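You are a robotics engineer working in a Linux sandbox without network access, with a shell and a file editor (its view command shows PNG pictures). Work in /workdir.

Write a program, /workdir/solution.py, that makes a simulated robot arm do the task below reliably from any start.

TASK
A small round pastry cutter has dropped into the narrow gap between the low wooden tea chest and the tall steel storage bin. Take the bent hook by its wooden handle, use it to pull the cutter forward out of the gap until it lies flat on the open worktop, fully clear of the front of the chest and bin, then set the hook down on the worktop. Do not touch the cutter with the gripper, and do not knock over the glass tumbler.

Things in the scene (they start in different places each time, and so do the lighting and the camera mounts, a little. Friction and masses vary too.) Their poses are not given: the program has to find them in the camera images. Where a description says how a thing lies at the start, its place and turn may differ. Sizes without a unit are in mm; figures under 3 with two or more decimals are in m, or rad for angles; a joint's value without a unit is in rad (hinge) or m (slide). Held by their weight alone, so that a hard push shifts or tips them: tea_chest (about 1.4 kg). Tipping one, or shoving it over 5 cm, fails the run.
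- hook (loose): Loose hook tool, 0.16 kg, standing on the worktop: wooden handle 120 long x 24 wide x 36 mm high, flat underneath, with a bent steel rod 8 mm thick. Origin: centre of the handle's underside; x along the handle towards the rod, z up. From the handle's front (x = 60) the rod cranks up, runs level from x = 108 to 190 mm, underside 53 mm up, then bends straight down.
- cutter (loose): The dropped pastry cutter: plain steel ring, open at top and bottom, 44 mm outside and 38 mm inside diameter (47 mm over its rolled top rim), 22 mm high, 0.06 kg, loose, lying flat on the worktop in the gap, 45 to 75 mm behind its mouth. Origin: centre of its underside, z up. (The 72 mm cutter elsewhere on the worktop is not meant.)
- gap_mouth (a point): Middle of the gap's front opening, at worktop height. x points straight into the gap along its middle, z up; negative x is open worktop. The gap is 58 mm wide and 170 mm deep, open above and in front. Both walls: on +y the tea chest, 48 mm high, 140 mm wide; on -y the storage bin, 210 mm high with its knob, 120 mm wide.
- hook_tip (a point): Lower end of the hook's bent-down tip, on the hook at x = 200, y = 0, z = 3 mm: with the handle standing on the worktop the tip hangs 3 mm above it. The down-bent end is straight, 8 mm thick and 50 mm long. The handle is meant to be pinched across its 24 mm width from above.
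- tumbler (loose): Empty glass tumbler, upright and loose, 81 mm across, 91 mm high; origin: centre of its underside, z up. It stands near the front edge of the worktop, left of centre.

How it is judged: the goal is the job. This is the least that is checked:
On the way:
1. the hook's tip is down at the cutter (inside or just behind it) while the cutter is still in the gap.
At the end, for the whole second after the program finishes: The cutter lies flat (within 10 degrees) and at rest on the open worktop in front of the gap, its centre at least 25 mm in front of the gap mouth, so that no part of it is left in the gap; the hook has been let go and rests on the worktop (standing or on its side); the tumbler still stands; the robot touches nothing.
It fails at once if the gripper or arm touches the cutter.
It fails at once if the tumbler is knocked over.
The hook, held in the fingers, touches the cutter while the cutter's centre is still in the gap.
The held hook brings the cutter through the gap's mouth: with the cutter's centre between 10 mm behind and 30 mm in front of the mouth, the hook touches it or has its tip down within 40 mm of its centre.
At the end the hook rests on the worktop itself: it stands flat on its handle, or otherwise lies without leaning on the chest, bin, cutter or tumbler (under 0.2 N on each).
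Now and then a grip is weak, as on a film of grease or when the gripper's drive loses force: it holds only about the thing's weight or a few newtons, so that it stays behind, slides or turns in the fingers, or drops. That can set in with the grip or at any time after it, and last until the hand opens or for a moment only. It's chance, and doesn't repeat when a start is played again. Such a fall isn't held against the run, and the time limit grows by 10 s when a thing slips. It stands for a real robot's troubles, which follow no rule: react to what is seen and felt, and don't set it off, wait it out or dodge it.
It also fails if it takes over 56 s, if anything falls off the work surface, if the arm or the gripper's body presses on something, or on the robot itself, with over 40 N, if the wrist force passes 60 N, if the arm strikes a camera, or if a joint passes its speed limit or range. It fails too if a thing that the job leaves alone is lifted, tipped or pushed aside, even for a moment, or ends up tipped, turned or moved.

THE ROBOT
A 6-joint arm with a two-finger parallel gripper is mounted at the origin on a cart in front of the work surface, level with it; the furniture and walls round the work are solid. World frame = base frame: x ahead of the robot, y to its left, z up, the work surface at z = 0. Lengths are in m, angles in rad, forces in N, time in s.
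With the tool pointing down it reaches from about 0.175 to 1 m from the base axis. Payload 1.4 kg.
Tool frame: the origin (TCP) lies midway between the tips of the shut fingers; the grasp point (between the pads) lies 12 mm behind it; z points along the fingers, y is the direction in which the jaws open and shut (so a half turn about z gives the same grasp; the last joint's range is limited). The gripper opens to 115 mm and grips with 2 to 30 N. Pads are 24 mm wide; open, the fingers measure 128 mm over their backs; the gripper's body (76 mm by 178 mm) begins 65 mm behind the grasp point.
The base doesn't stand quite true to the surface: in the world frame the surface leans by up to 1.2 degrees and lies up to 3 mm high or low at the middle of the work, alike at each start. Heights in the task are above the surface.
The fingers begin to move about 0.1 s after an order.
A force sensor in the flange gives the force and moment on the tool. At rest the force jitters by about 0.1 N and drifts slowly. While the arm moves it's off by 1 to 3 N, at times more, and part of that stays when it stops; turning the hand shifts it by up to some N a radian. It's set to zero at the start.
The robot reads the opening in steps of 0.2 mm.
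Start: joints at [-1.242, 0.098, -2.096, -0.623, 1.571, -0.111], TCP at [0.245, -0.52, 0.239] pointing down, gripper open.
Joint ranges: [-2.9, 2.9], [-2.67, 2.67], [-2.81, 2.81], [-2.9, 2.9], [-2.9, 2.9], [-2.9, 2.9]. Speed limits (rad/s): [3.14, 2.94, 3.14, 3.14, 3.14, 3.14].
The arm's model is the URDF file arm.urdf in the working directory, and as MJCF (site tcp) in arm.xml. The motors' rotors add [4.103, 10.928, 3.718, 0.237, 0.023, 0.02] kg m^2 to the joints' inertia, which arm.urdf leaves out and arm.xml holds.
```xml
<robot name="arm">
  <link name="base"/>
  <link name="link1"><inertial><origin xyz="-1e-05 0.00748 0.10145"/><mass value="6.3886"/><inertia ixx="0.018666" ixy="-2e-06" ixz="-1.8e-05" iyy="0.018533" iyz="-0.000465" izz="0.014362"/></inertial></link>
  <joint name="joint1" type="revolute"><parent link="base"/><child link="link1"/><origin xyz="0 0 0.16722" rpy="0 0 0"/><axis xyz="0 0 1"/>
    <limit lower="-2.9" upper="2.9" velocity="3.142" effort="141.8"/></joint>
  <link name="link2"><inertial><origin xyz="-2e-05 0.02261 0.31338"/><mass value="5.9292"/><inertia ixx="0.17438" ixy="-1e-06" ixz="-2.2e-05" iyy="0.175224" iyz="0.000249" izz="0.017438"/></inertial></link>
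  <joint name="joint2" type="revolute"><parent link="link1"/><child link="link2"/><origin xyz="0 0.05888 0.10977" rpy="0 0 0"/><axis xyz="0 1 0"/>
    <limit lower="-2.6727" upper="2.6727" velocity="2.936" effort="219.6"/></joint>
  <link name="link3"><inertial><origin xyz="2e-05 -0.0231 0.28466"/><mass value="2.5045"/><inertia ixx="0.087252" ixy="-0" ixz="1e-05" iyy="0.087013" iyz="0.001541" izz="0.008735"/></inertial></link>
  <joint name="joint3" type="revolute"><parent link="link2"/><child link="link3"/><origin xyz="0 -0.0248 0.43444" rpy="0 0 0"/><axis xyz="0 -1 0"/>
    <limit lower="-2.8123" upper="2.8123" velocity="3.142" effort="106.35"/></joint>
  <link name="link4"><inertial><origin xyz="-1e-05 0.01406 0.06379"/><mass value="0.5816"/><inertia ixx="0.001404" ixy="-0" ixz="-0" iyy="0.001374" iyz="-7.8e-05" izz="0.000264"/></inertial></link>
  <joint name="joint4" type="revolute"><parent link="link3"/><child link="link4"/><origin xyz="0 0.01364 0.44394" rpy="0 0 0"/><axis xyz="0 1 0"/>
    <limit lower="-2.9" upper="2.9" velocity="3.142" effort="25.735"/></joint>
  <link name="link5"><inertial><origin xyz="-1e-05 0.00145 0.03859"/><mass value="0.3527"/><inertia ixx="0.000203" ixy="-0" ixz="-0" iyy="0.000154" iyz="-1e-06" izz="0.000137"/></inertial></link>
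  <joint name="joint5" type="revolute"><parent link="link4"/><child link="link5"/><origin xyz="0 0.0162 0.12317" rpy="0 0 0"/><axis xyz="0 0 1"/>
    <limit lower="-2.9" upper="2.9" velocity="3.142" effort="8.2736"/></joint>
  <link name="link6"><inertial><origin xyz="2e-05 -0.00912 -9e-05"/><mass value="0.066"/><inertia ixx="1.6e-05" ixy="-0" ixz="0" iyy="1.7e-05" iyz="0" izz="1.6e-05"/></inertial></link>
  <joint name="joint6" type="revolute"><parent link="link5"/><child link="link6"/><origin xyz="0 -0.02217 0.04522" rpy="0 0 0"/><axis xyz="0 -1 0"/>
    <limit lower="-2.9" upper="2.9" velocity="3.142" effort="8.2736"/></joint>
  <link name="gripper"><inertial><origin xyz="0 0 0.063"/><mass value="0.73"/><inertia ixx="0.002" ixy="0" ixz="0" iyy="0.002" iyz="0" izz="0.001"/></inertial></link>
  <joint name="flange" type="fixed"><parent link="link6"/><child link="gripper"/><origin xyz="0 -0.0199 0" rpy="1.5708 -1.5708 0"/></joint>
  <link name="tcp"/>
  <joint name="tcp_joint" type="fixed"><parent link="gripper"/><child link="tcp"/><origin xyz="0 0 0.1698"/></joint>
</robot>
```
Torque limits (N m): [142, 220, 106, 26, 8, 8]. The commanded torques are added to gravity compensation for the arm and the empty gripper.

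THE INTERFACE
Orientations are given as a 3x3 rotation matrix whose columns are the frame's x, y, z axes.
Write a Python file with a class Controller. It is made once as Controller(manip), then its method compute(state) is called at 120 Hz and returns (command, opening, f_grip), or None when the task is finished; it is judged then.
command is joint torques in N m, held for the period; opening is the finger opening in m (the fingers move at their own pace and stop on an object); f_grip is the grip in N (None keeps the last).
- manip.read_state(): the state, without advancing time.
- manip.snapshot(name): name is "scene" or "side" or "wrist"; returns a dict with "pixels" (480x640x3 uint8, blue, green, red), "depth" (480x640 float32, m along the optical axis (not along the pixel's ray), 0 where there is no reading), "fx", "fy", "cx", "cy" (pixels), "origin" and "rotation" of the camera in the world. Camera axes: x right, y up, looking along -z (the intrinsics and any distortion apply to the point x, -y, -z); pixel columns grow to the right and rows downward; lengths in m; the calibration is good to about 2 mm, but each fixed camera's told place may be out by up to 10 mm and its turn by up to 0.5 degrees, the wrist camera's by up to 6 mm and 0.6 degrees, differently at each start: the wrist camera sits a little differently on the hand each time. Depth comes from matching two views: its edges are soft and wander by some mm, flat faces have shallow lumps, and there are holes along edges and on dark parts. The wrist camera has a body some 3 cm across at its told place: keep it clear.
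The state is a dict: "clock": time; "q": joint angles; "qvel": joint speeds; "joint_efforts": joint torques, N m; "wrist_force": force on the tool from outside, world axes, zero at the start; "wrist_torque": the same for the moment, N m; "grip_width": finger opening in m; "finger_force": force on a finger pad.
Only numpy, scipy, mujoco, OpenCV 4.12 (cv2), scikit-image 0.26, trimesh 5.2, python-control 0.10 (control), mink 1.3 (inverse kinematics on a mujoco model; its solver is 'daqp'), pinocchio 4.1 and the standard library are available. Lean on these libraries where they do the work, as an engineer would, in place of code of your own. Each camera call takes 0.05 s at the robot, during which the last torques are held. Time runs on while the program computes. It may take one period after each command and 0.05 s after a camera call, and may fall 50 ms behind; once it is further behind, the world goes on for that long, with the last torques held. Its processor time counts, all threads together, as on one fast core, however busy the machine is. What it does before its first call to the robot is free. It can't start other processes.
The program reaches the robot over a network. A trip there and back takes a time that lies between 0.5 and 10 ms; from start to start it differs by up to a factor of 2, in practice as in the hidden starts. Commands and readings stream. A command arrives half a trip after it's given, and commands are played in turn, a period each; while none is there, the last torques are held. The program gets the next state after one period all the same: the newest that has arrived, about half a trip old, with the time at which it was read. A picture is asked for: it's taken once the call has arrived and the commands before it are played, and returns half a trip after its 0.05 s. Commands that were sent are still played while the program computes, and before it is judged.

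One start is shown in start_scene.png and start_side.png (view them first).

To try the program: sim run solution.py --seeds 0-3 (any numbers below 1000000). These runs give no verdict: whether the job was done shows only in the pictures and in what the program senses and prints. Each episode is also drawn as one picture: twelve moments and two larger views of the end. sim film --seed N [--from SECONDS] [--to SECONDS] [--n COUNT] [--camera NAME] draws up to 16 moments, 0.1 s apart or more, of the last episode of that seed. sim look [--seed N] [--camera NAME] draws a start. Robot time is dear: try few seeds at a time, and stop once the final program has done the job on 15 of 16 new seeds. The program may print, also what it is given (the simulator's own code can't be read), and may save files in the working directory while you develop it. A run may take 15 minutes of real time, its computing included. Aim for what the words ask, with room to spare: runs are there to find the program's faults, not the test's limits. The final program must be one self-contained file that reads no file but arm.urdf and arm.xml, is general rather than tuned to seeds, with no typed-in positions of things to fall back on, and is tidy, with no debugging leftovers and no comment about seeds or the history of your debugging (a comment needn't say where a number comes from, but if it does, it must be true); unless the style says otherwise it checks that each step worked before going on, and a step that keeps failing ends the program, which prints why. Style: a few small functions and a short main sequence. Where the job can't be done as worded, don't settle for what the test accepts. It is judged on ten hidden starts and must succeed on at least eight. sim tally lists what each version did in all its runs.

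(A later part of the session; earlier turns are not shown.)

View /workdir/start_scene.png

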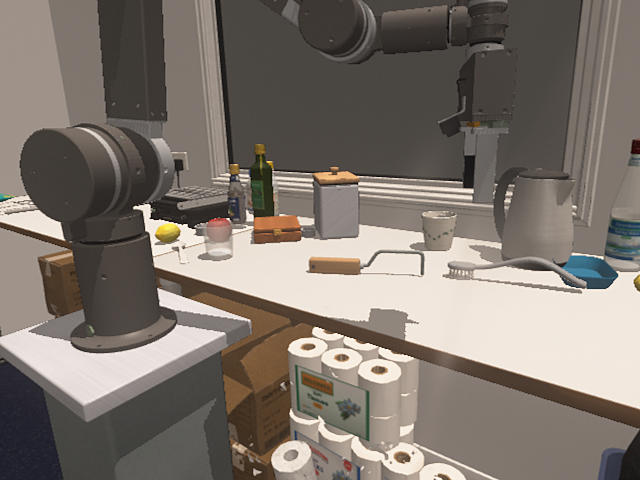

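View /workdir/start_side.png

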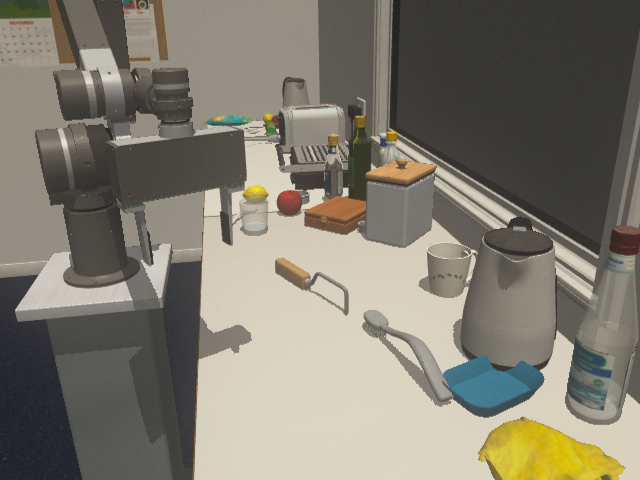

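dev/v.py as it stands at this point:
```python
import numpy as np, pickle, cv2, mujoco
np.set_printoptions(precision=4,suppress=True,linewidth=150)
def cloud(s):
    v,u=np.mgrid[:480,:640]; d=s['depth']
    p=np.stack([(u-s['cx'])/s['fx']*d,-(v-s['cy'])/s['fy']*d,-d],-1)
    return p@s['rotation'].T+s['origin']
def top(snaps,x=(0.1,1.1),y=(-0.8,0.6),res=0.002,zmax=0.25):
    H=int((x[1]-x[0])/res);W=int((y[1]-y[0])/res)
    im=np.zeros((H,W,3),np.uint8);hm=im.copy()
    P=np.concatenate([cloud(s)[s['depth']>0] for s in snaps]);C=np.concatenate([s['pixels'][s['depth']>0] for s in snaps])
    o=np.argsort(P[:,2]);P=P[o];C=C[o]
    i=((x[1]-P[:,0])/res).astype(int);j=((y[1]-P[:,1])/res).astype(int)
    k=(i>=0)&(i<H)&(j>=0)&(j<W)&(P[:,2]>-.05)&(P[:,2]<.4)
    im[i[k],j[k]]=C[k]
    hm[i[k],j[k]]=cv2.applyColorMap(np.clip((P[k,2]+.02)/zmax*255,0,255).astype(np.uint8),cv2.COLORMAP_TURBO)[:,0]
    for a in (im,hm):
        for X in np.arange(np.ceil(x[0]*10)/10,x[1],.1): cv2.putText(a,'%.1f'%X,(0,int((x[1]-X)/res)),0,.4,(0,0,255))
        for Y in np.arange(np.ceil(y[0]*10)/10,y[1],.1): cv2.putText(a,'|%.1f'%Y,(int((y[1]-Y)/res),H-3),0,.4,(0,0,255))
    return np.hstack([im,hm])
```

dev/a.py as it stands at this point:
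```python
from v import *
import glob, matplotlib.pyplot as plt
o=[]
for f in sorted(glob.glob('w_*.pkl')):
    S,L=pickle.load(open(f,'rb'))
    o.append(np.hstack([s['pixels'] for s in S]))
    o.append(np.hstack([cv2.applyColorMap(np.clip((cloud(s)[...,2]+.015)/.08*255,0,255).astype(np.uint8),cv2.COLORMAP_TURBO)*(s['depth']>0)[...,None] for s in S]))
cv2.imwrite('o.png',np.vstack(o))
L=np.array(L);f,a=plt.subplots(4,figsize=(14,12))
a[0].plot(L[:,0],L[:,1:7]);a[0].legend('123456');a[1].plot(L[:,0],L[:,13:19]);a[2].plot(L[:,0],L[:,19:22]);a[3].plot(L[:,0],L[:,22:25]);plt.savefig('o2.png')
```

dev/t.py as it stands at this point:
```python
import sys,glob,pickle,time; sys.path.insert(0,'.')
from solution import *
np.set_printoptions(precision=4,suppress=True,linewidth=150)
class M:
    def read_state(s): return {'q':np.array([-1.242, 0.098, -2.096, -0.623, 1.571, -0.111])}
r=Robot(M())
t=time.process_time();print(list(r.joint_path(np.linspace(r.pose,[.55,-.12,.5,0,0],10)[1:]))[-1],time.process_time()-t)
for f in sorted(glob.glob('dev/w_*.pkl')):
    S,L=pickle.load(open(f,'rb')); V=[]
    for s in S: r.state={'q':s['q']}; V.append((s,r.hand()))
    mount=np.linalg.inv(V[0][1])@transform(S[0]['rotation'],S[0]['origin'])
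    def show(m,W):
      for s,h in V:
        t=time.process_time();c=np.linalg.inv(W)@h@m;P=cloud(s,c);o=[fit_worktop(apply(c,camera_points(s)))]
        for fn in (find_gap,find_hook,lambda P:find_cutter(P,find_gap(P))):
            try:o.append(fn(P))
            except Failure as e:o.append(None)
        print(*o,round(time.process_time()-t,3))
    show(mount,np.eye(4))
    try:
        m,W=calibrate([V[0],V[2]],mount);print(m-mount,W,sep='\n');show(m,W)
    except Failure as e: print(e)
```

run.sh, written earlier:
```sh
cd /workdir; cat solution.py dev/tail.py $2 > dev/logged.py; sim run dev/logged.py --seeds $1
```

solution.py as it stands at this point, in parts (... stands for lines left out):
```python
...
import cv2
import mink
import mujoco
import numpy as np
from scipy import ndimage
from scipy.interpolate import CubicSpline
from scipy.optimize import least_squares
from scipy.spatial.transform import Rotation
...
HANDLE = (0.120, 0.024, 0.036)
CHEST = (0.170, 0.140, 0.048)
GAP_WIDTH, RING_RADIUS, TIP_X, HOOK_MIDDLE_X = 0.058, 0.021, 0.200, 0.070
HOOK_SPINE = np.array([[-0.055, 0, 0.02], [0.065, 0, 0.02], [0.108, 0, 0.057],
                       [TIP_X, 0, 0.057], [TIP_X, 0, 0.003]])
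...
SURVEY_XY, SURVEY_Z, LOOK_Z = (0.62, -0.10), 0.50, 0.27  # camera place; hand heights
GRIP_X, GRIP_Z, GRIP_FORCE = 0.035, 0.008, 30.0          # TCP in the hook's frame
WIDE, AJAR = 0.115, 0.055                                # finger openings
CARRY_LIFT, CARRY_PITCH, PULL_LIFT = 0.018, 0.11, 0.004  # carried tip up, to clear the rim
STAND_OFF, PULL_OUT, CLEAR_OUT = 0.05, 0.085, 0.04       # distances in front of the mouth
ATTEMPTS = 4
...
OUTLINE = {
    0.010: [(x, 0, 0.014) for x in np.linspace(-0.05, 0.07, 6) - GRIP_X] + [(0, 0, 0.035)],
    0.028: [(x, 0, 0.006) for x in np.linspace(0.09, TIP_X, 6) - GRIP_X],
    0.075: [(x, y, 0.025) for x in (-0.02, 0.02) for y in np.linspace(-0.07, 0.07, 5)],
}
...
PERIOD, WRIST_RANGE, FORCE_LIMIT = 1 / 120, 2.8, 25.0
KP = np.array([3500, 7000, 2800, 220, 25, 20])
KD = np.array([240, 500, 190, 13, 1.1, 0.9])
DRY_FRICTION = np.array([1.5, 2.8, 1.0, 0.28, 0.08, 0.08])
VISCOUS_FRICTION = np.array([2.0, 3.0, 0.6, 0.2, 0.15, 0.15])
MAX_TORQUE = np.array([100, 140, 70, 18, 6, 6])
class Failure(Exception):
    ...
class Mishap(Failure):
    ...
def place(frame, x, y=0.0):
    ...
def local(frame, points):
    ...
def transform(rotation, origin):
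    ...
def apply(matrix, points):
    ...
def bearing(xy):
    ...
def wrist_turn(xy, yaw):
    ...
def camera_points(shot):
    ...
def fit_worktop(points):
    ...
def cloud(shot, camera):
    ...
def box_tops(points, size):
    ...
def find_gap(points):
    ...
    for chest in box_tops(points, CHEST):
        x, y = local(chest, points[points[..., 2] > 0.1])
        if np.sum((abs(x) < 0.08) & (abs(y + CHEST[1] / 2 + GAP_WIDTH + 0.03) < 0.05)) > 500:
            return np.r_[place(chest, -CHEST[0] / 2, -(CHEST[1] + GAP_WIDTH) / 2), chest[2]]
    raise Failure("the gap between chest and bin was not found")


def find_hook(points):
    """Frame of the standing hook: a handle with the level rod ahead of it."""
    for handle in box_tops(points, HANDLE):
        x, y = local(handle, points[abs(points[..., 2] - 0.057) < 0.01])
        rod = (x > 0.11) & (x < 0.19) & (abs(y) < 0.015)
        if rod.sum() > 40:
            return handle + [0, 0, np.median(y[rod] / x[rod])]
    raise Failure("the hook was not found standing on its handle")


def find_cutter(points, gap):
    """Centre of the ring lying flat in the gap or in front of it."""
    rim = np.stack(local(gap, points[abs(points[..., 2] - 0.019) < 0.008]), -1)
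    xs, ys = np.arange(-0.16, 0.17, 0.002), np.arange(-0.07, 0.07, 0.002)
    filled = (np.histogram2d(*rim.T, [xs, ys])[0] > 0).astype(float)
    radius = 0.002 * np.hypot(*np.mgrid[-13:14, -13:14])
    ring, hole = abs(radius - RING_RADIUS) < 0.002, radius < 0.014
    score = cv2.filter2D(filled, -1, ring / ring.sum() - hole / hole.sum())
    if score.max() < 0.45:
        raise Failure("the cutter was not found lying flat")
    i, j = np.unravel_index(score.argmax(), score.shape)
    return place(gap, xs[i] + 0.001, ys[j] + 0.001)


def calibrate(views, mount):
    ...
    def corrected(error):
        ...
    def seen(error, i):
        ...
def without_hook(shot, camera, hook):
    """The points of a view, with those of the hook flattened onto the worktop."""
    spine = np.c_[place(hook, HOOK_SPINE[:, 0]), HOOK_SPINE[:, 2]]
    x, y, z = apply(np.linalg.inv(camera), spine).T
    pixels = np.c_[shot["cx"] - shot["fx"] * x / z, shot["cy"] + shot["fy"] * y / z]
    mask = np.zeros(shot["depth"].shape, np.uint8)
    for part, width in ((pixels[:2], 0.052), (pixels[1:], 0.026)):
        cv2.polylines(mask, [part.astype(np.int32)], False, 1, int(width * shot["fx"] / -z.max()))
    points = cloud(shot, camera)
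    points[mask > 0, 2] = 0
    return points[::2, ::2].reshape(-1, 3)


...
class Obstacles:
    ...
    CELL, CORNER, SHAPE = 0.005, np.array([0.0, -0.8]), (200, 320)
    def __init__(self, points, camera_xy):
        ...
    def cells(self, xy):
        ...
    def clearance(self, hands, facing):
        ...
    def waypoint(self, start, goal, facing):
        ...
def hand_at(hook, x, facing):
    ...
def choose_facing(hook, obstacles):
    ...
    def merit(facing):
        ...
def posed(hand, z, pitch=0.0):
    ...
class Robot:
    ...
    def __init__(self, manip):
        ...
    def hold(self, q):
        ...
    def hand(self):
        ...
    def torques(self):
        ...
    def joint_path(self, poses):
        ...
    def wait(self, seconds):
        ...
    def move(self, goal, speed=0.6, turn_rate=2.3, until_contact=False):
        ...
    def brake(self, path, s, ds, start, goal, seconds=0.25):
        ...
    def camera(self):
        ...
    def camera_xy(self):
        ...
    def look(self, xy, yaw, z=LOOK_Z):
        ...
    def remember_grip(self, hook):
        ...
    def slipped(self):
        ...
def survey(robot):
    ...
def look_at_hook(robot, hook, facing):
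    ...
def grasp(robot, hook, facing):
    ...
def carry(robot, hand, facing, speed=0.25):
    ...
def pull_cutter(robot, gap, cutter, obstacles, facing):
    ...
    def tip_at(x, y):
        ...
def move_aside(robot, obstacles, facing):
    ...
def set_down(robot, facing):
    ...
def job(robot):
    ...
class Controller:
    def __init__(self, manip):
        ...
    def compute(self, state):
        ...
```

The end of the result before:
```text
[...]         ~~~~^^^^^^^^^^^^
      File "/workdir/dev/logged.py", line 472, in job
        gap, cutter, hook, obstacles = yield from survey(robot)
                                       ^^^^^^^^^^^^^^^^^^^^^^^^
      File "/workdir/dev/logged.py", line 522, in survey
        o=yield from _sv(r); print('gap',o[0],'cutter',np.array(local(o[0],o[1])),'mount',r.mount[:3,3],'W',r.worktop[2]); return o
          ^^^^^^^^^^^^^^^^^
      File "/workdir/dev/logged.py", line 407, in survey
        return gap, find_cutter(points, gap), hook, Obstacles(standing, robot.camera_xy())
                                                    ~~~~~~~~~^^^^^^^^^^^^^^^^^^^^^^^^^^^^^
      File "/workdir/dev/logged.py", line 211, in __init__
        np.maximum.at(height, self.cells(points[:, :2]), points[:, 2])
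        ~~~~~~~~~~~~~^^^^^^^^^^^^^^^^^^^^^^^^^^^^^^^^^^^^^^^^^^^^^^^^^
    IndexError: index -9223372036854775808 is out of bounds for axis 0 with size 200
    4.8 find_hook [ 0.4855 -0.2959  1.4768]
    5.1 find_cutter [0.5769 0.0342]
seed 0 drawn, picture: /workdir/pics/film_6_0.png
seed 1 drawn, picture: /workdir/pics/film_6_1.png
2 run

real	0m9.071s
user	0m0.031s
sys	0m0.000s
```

```bash
cd /workdir; sed -i 's/points\[mask > 0, 2\] = 0/points[(mask > 0) \& (shot["depth"] > 0), 2] = 0/' solution.py; time sh dev/run.sh 0
```

```text
seed 0: stopped at 24.52 s: the program stopped with an error, or used up its computing time (24.52 s)
  peaks (forces smoothed over 0.04 s; joint_speed as a share of its limit): {'wrist_N': 4.23, 'joint_speed': 0.72}
  printed:
    Traceback (most recent call last):
      File "/workdir/dev/logged.py", line 545, in compute
        pickle.dump((_shots,np.array(_log),_R[1:2]),open('/workdir/'+n,'wb'))
        ~~~~~~~~~~~^^^^^^^^^^^^^^^^^^^^^^^^^^^^^^^^^^^^^^^^^^^^^^^^^^^^^^^^^^
    OSError: [Errno 27] File too large
    4.9 find_hook [ 0.5479 -0.1269 -0.9011]
    5.2 find_cutter [0.63   0.0775]
    gap [0.5788 0.0282 0.7243] cutter [0.071 0.003] mount [ 0.0682 -0.0279 -0.1482] W [-0.0074  0.0076  0.9999  0.0064]
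    5.2 choose_facing 1
    7.0 find_hook [ 0.5462 -0.1264 -0.8974]
    10.4 pull_cutter 
    path [ 0.568  -0.1537 -0.8974] [ 0.4119 -0.2129  0.1837] [ 0.4158 -0.112   0.7243] room 0.028 0.016
    18.2 move_aside 
    19.7 set_down 
    23.4 find_cutter [ 0.5248 -0.0209]
    24.5 find_hook [ 0.4056 -0.2064  0.7248]
    Done: the cutter lies 73 mm in front of the gap, the hook beside it.
    slip none dev/log_48273.pkl
seed 0 drawn, picture: /workdir/pics/film_7_0.png
1 run

real	0m33.243s
user	0m0.025s
sys	0m0.008s
```

View /workdir/pics/film_7_0.png

```bash
cd /workdir; ls -la dev; wc -l solution.py; sim tally
```

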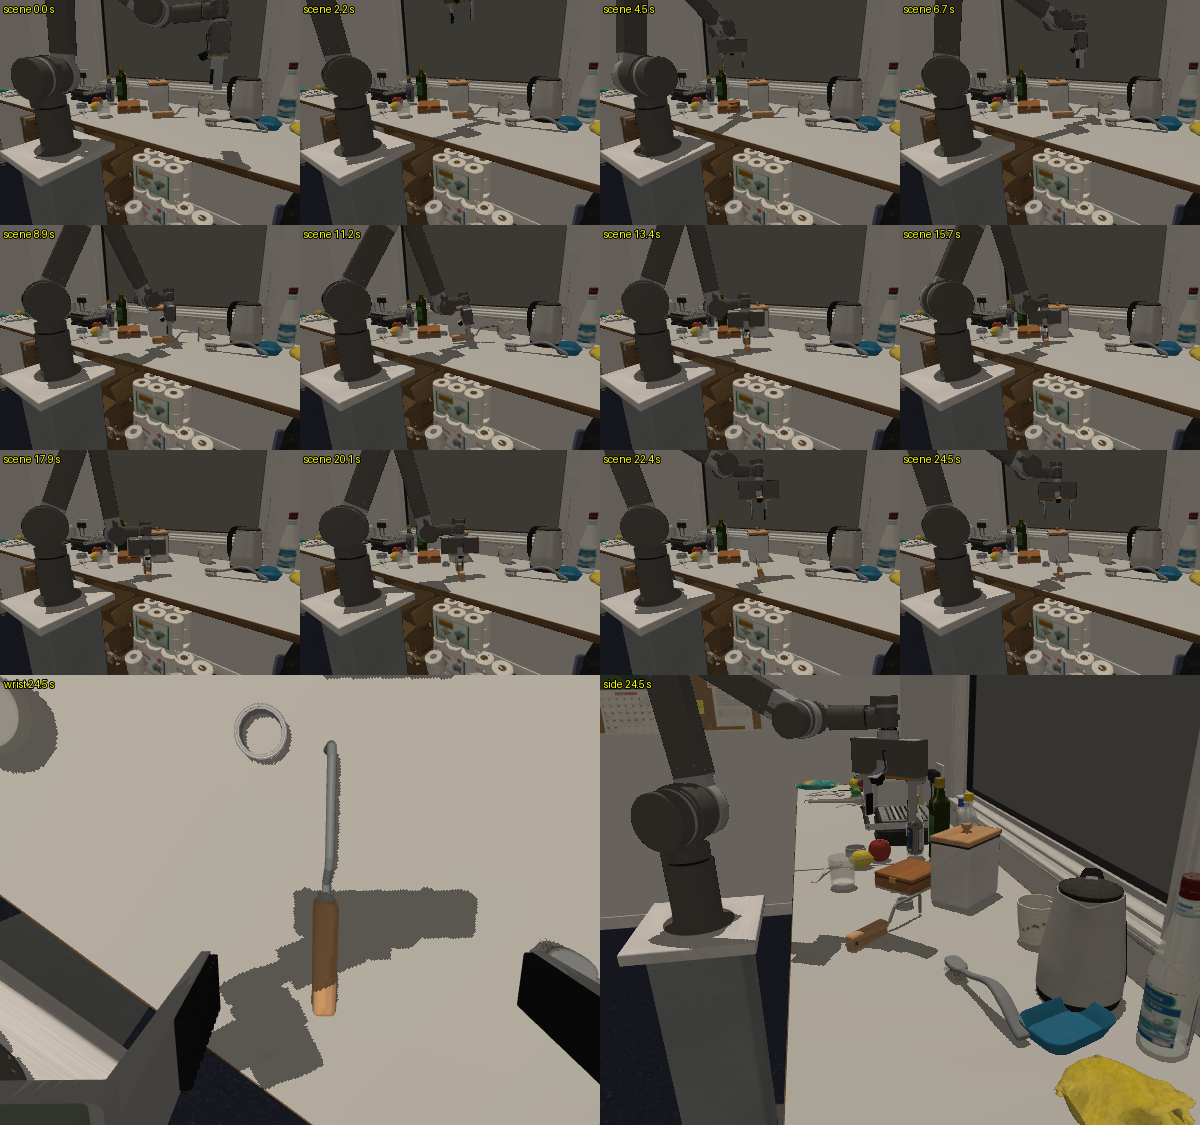

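```text
total 102560
drwxr-xr-x 2 agent agent     4096 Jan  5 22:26 .
drwxr-xr-x 6 agent agent     4096 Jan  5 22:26 ..
-rw-r--r-- 1 agent agent      588 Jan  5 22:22 a.py
-rw-r--r-- 1 agent agent     2195 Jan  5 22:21 grab.py
-rw-r--r-- 1 agent agent 67108864 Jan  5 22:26 log_48273.pkl
-rw-r--r-- 1 agent agent    24756 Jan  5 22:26 logged.py
-rw-r--r-- 1 agent agent  6934687 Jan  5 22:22 o.png
-rw-r--r-- 1 agent agent   281877 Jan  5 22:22 o2.png
-rw-r--r-- 1 agent agent       94 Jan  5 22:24 run.sh
-rw-r--r-- 1 agent agent  6452853 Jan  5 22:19 start_336625.pkl
-rw-r--r-- 1 agent agent  6452853 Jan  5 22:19 start_354518.pkl
-rw-r--r-- 1 agent agent     1089 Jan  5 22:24 t.py
-rw-r--r-- 1 agent agent     1747 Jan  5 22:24 tail.py
-rw-r--r-- 1 agent agent     1146 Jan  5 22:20 v.py
-rw-r--r-- 1 agent agent  8858262 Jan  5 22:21 w_336625.pkl
-rw-r--r-- 1 agent agent  8858262 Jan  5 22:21 w_354518.pkl
508 solution.py
version 1, dev/grab.py: 2 runs, on seeds 0-1; peak wrist force 0 N, highest fall 0 mm, largest shift of a thing to be left alone 0 mm
version 2, dev/grab.py: 2 runs, on seeds 0-1; peak wrist force 1 N, highest fall 0 mm, largest shift of a thing to be left alone 0 mm
version 3, dev/logged.py: 2 runs, on seeds 0-1; peak wrist force 1 N, highest fall 0 mm, largest shift of a thing to be left alone 0 mm
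version 4, dev/logged.py: 1 runs, on seeds 0; peak wrist force 4 N, highest fall 0 mm, largest shift of a thing to be left alone 0 mm
The program as it stands hasn't run.
```

```bash
cd /workdir; rm dev/log_*; sed -i 's/pickle.dump((_shots,/pickle.dump(([x for i,x in enumerate(_shots) if not (x["held"] and _shots[i-1]["held"] and _shots[min(i+1,len(_shots)-1)]["held"])][:24],/' dev/tail.py; for s in 5 9 12 15; do sh dev/run.sh $s; done
```

```text
seed 5: ran (27.23 s)
  peaks (forces smoothed over 0.04 s; joint_speed as a share of its limit): {'wrist_N': 4.48, 'joint_speed': 0.72}
  printed:
    4.9 find_hook [ 0.5716 -0.1131  1.4635]
    5.2 find_cutter [0.6618 0.0149]
    gap [ 0.628  -0.0179  0.7917] cutter [ 0.047 -0.001] mount [ 0.0608 -0.0267 -0.1482] W [-0.0073  0.0077  0.9999  0.0033]
    5.2 choose_facing 1
    8.7 find_hook [ 0.5709 -0.1146  1.4628]
    12.1 pull_cutter 
    path [ 0.5747 -0.0798  1.4628] [ 0.4062 -0.2457  0.7917] [ 0.4777 -0.1716  0.7917] room -0.018 -0.018
    19.6 move_aside 
    21.1 set_down 
    24.8 find_cutter [0.6604 0.0134]
    Giving up: the hook was not found standing on its handle.
    slip none dev/log_60453.pkl
seed 5 drawn, picture: /workdir/pics/film_8_5.png
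1 run
seed 9: ran (14.46 s)
  peaks (forces smoothed over 0.04 s; joint_speed as a share of its limit): {'wrist_N': 1.8, 'joint_speed': 0.72}
  printed:
    4.8 find_hook [ 0.5945 -0.1321  0.4726]
    5.2 find_cutter [0.6929 0.0647]
    gap [0.6538 0.0102 0.9037] cutter [0.067 0.003] mount [ 0.0661 -0.0268 -0.1481] W [-0.0073  0.0077  0.9999  0.0063]
    5.2 choose_facing 1
    7.9 find_hook [ 0.5944 -0.1334 -2.6581]
    13.1 pull_cutter 
    Giving up: there is no clear way to carry the hook.
    slip none dev/log_1381.pkl
seed 9 drawn, picture: /workdir/pics/film_9_9.png
1 run
seed 12: ran (11.7 s)
  peaks (forces smoothed over 0.04 s; joint_speed as a share of its limit): {'wrist_N': 1.14, 'joint_speed': 0.72}
  printed:
    4.9 find_hook [ 0.5483 -0.2871  3.1288]
    5.2 find_cutter [0.6479 0.0952]
    gap [0.6073 0.058  0.7597] cutter [ 0.055 -0.001] mount [ 0.0631 -0.026  -0.1482] W [-0.0075  0.0074  0.9999  0.01  ]
    5.2 choose_facing 1
    7.0 find_hook [ 0.5485 -0.2907  3.1232]
    10.3 pull_cutter 
    Giving up: there is no clear way to carry the hook.
    slip none dev/log_9022.pkl
seed 12 drawn, picture: /workdir/pics/film_10_12.png
1 run
seed 15: ran (11.26 s)
  peaks (forces smoothed over 0.04 s; joint_speed as a share of its limit): {'wrist_N': 1.14, 'joint_speed': 0.73}
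  printed:
    4.9 find_hook [ 0.5018 -0.0078  2.1354]
    5.2 find_cutter [0.6092 0.109 ]
    gap [0.5602 0.0692 0.7307] cutter [ 0.063 -0.003] mount [ 0.0628 -0.0199 -0.1482] W [-0.0072  0.0077  0.9999  0.0082]
    5.2 choose_facing -1
    6.6 find_hook [ 0.5014 -0.0086  2.1414]
    9.9 pull_cutter 
    Giving up: there is no clear way to carry the hook.
    slip none dev/log_68195.pkl
seed 15 drawn, picture: /workdir/pics/film_11_15.png
1 run
```

```bash
cd /workdir/dev; cat > a.py <<'E'
from v import *
import sys
o=[]
for f in sys.argv[1:]:
    S,L,_=pickle.load(open(f'log_{f}.pkl','rb'))
    o.append(np.hstack([s['pixels'] for s in S[1:5]]))
cv2.imwrite('o.png',cv2.resize(np.vstack(o),None,fx=.7,fy=.7))
E
python a.py 60453 1381 9022 68195; cd ..
python - <<'E'
s=open('solution.py').read()
old=s[s.index('def find_hook'):s.index('def find_cutter')]
new='''def find_hook(points):
    """Frame of the standing hook: a handle with the thin, level rod ahead of it."""
    raised = points[abs(points[..., 2] - 0.059) < 0.007]
    for handle in box_tops(points, HANDLE):
        x, y = local(handle, raised)
        rod, beside = (np.histogram(x[part], 8, (0.11, 0.19))[0] > 2
                       for part in (abs(y) < 0.011, abs(abs(y) - 0.02) < 0.005))
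        if np.sum(rod & ~beside) >= 6:
            on_rod = (abs(x - 0.15) < 0.04) & (abs(y) < 0.011)
            return handle + [0, 0, np.median(y[on_rod] / x[on_rod])]
    raise Failure("the hook was not found standing on its handle")


'''
open('solution.py','w').write(s.replace(old,new))
E
cat > dev/t.py <<'E'
import sys,glob,pickle,time; sys.path.insert(0,'.')
from solution import *
import matplotlib.pyplot as plt
np.set_printoptions(precision=3,suppress=True,linewidth=150)
F=sys.argv[1:];fig,ax=plt.subplots(len(F),4,figsize=(22,4.5*len(F)),squeeze=False)
for f,a in zip(F,ax):
    S,L,_=pickle.load(open(f'dev/log_{f}.pkl','rb')); V=[(s,s['cam']) for s in S[1:4]]
    for k in (0,2):
        P=cloud(*V[k]); h=find_hook(P); print(f,h); x,y=local(h,P); m=(abs(y)<.003)&(abs(x)<.25); a[3].plot(x[m],P[m][:,2],'.',ms=2)
    a[3].set_ylim(0,.08);a[3].grid()
    P=np.concatenate([without_hook(*v,h) for v in V[:2]]);P=P[P[:,2]<.24];O=Obstacles(P,np.array([.067,.025]))
    for b,z in zip(a,O.distance):
        b.imshow(O.distance[z],vmax=.05,extent=(-.8,.8,0,1),origin='lower');b.set_xlim(.4,-.6);b.set_ylim(.1,.9)
        l=place(h,np.array([-.06,.2]));b.plot(l[:,1],l[:,0],'r');b.plot(l[1,1],l[1,0],'ro')
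plt.tight_layout();plt.savefig('dev/o2.png',dpi=85)
E
python dev/t.py 60453 1381 9022 68195
```

View /workdir/dev/o.png

View /workdir/dev/o2.png

```text
60453 [ 0.578 -0.116 -1.671]
Traceback (most recent call last):
  File "/workdir/dev/t.py", line 9, in <module>
    P=cloud(*V[k]); h=find_hook(P); print(f,h); x,y=local(h,P); m=(abs(y)<.003)&(abs(x)<.25); a[3].plot(x[m],P[m][:,2],'.',ms=2)
                      ~~~~~~~~~^^^
  File "/workdir/solution.py", line 151, in find_hook
    raise Failure("the hook was not found standing on its handle")
solution.Failure: the hook was not found standing on its handle
```

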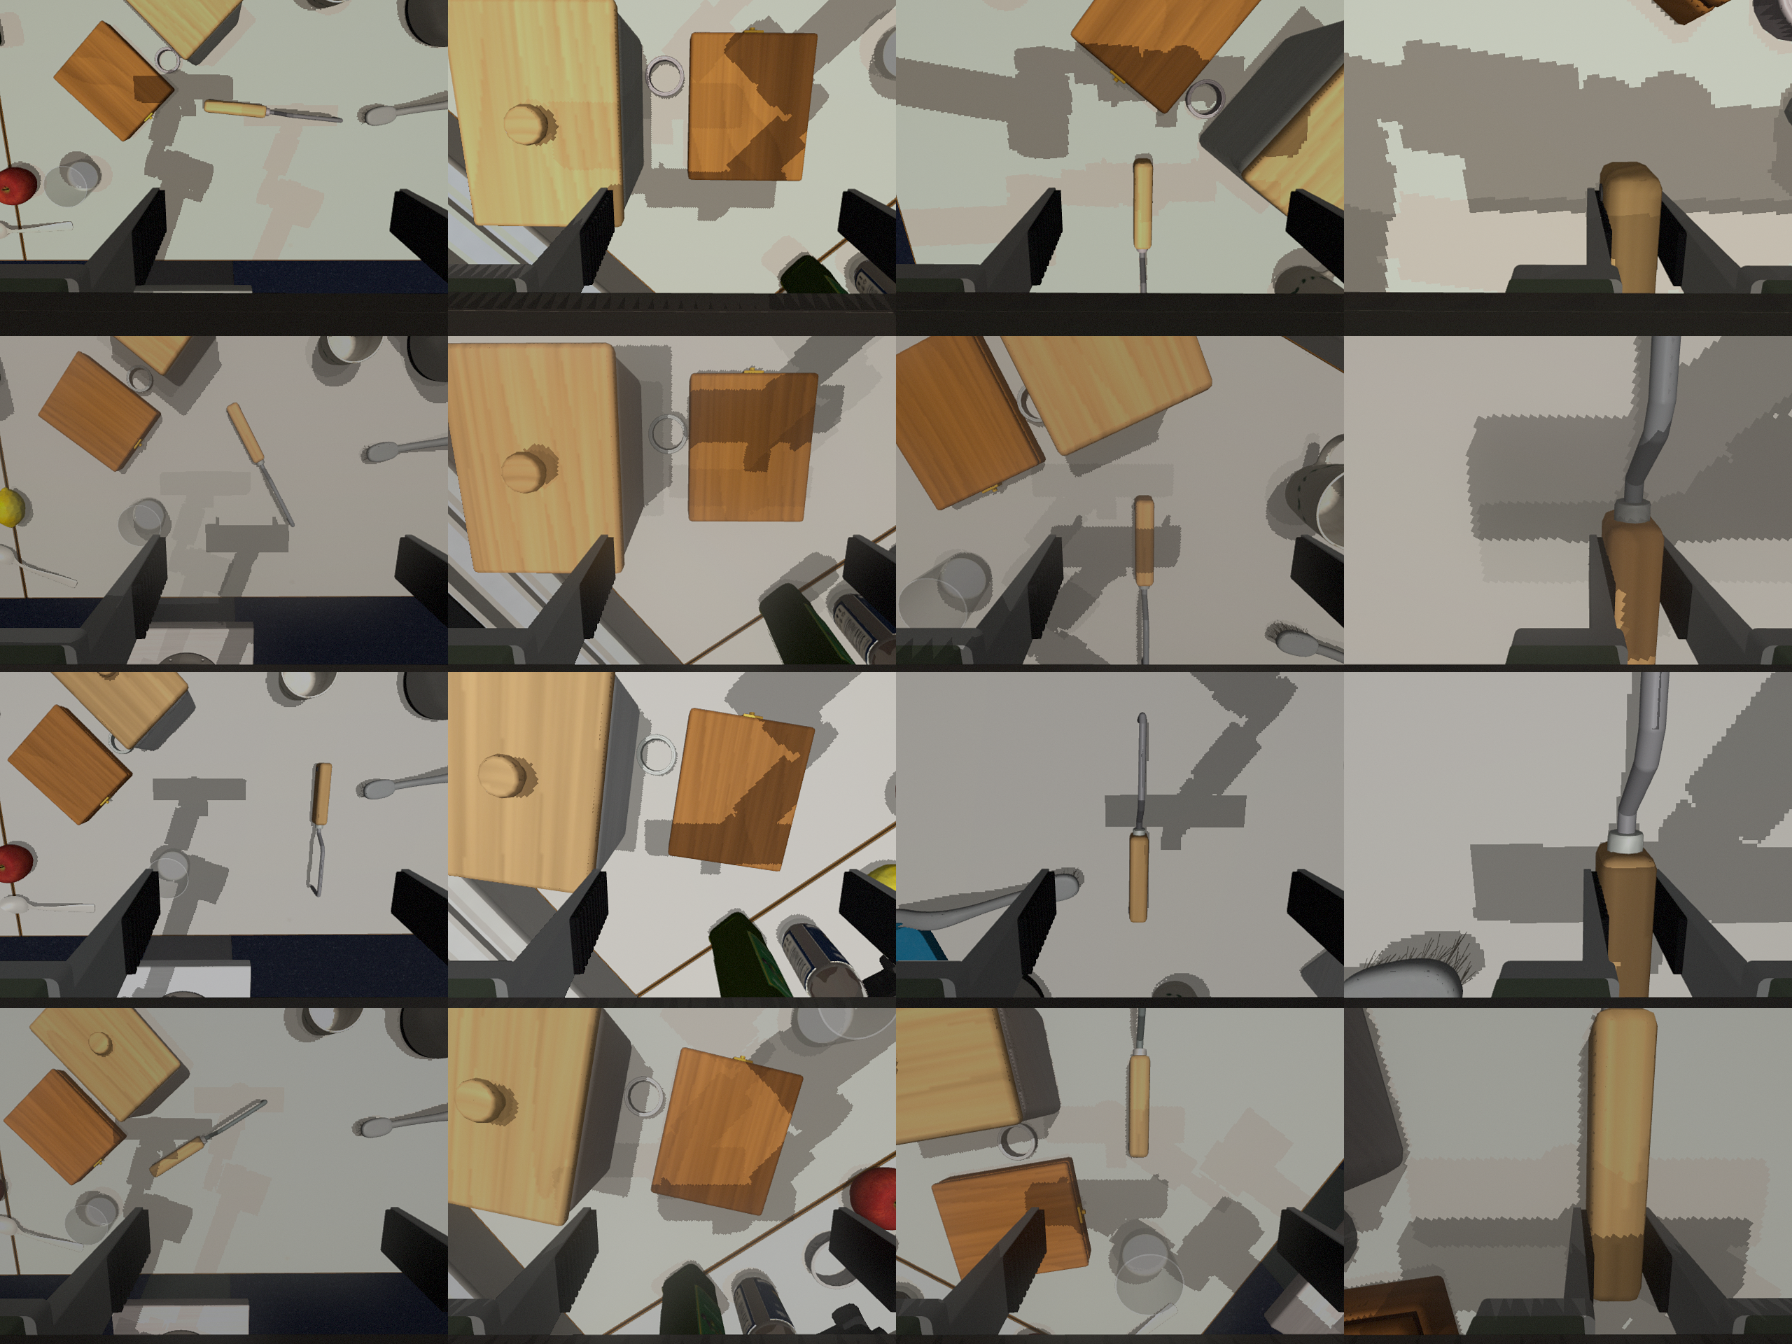

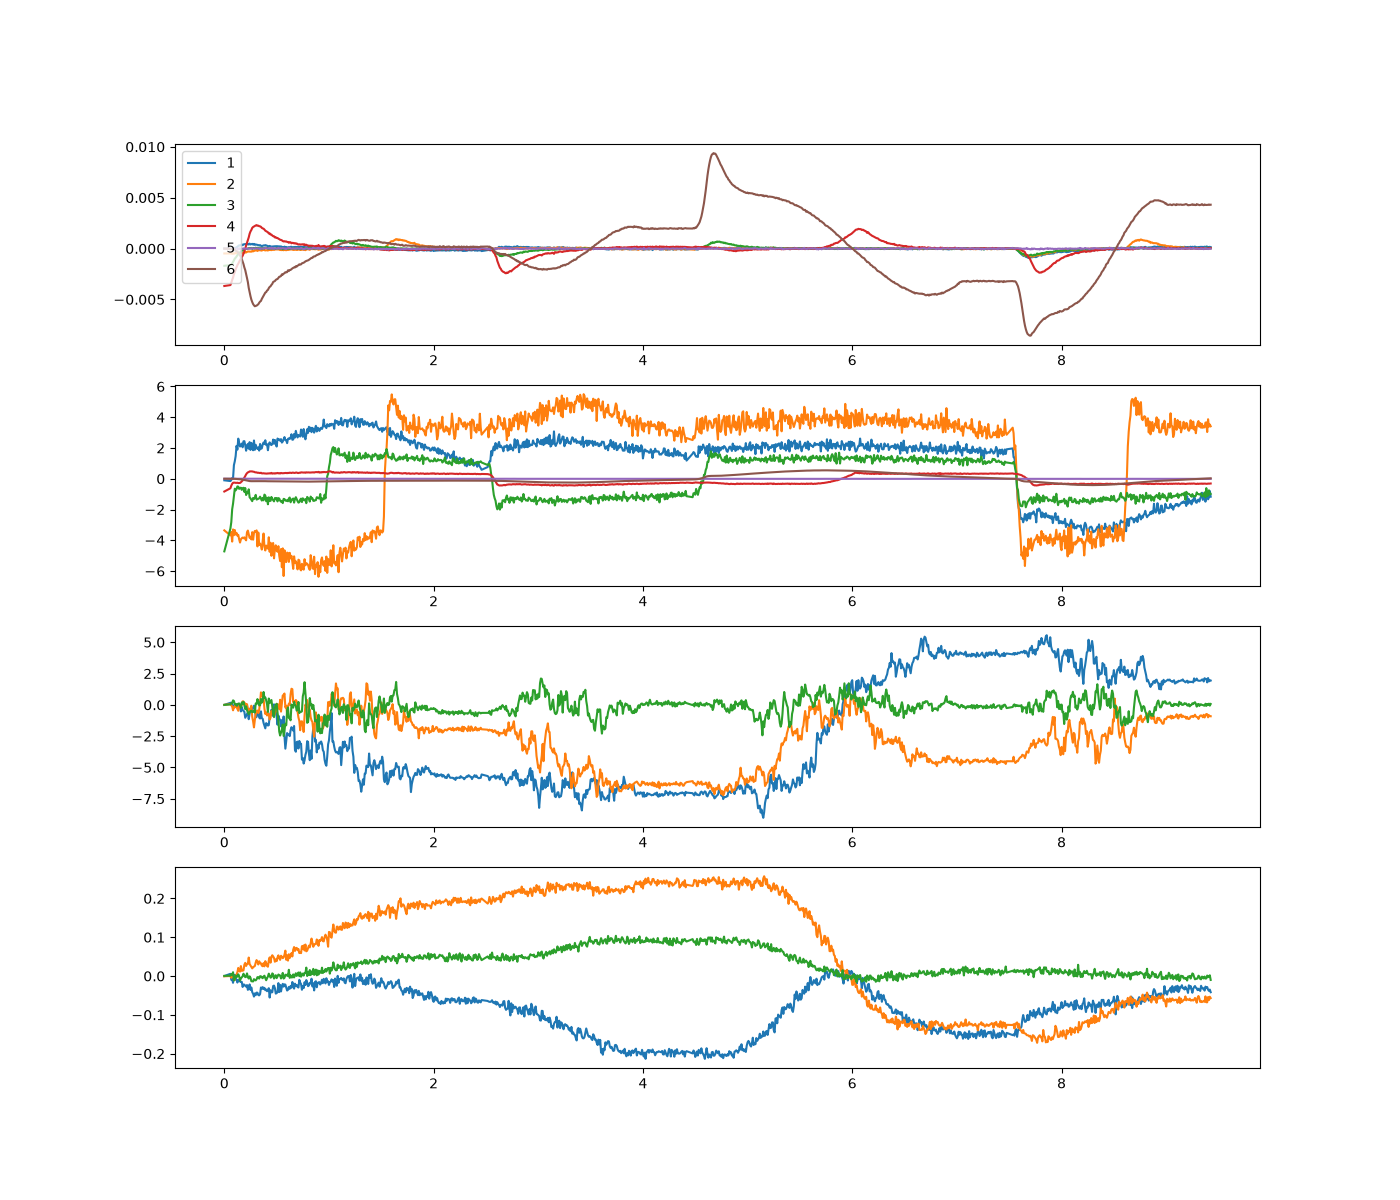

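```bash
cd /workdir; sed -i 's/for k in (0,2):/for k in ((0,2) if f=="9022" else (0,)):/' dev/t.py; python dev/t.py 60453 1381 9022 68195
```

View /workdir/dev/o2.png

```text
60453 [ 0.578 -0.116 -1.671]
1381 [ 0.599 -0.136 -2.649]
9022 [ 0.551 -0.286  3.13 ]
9022 [ 0.548 -0.291  3.123]
68195 [ 0.5   -0.001 -1.008]
```

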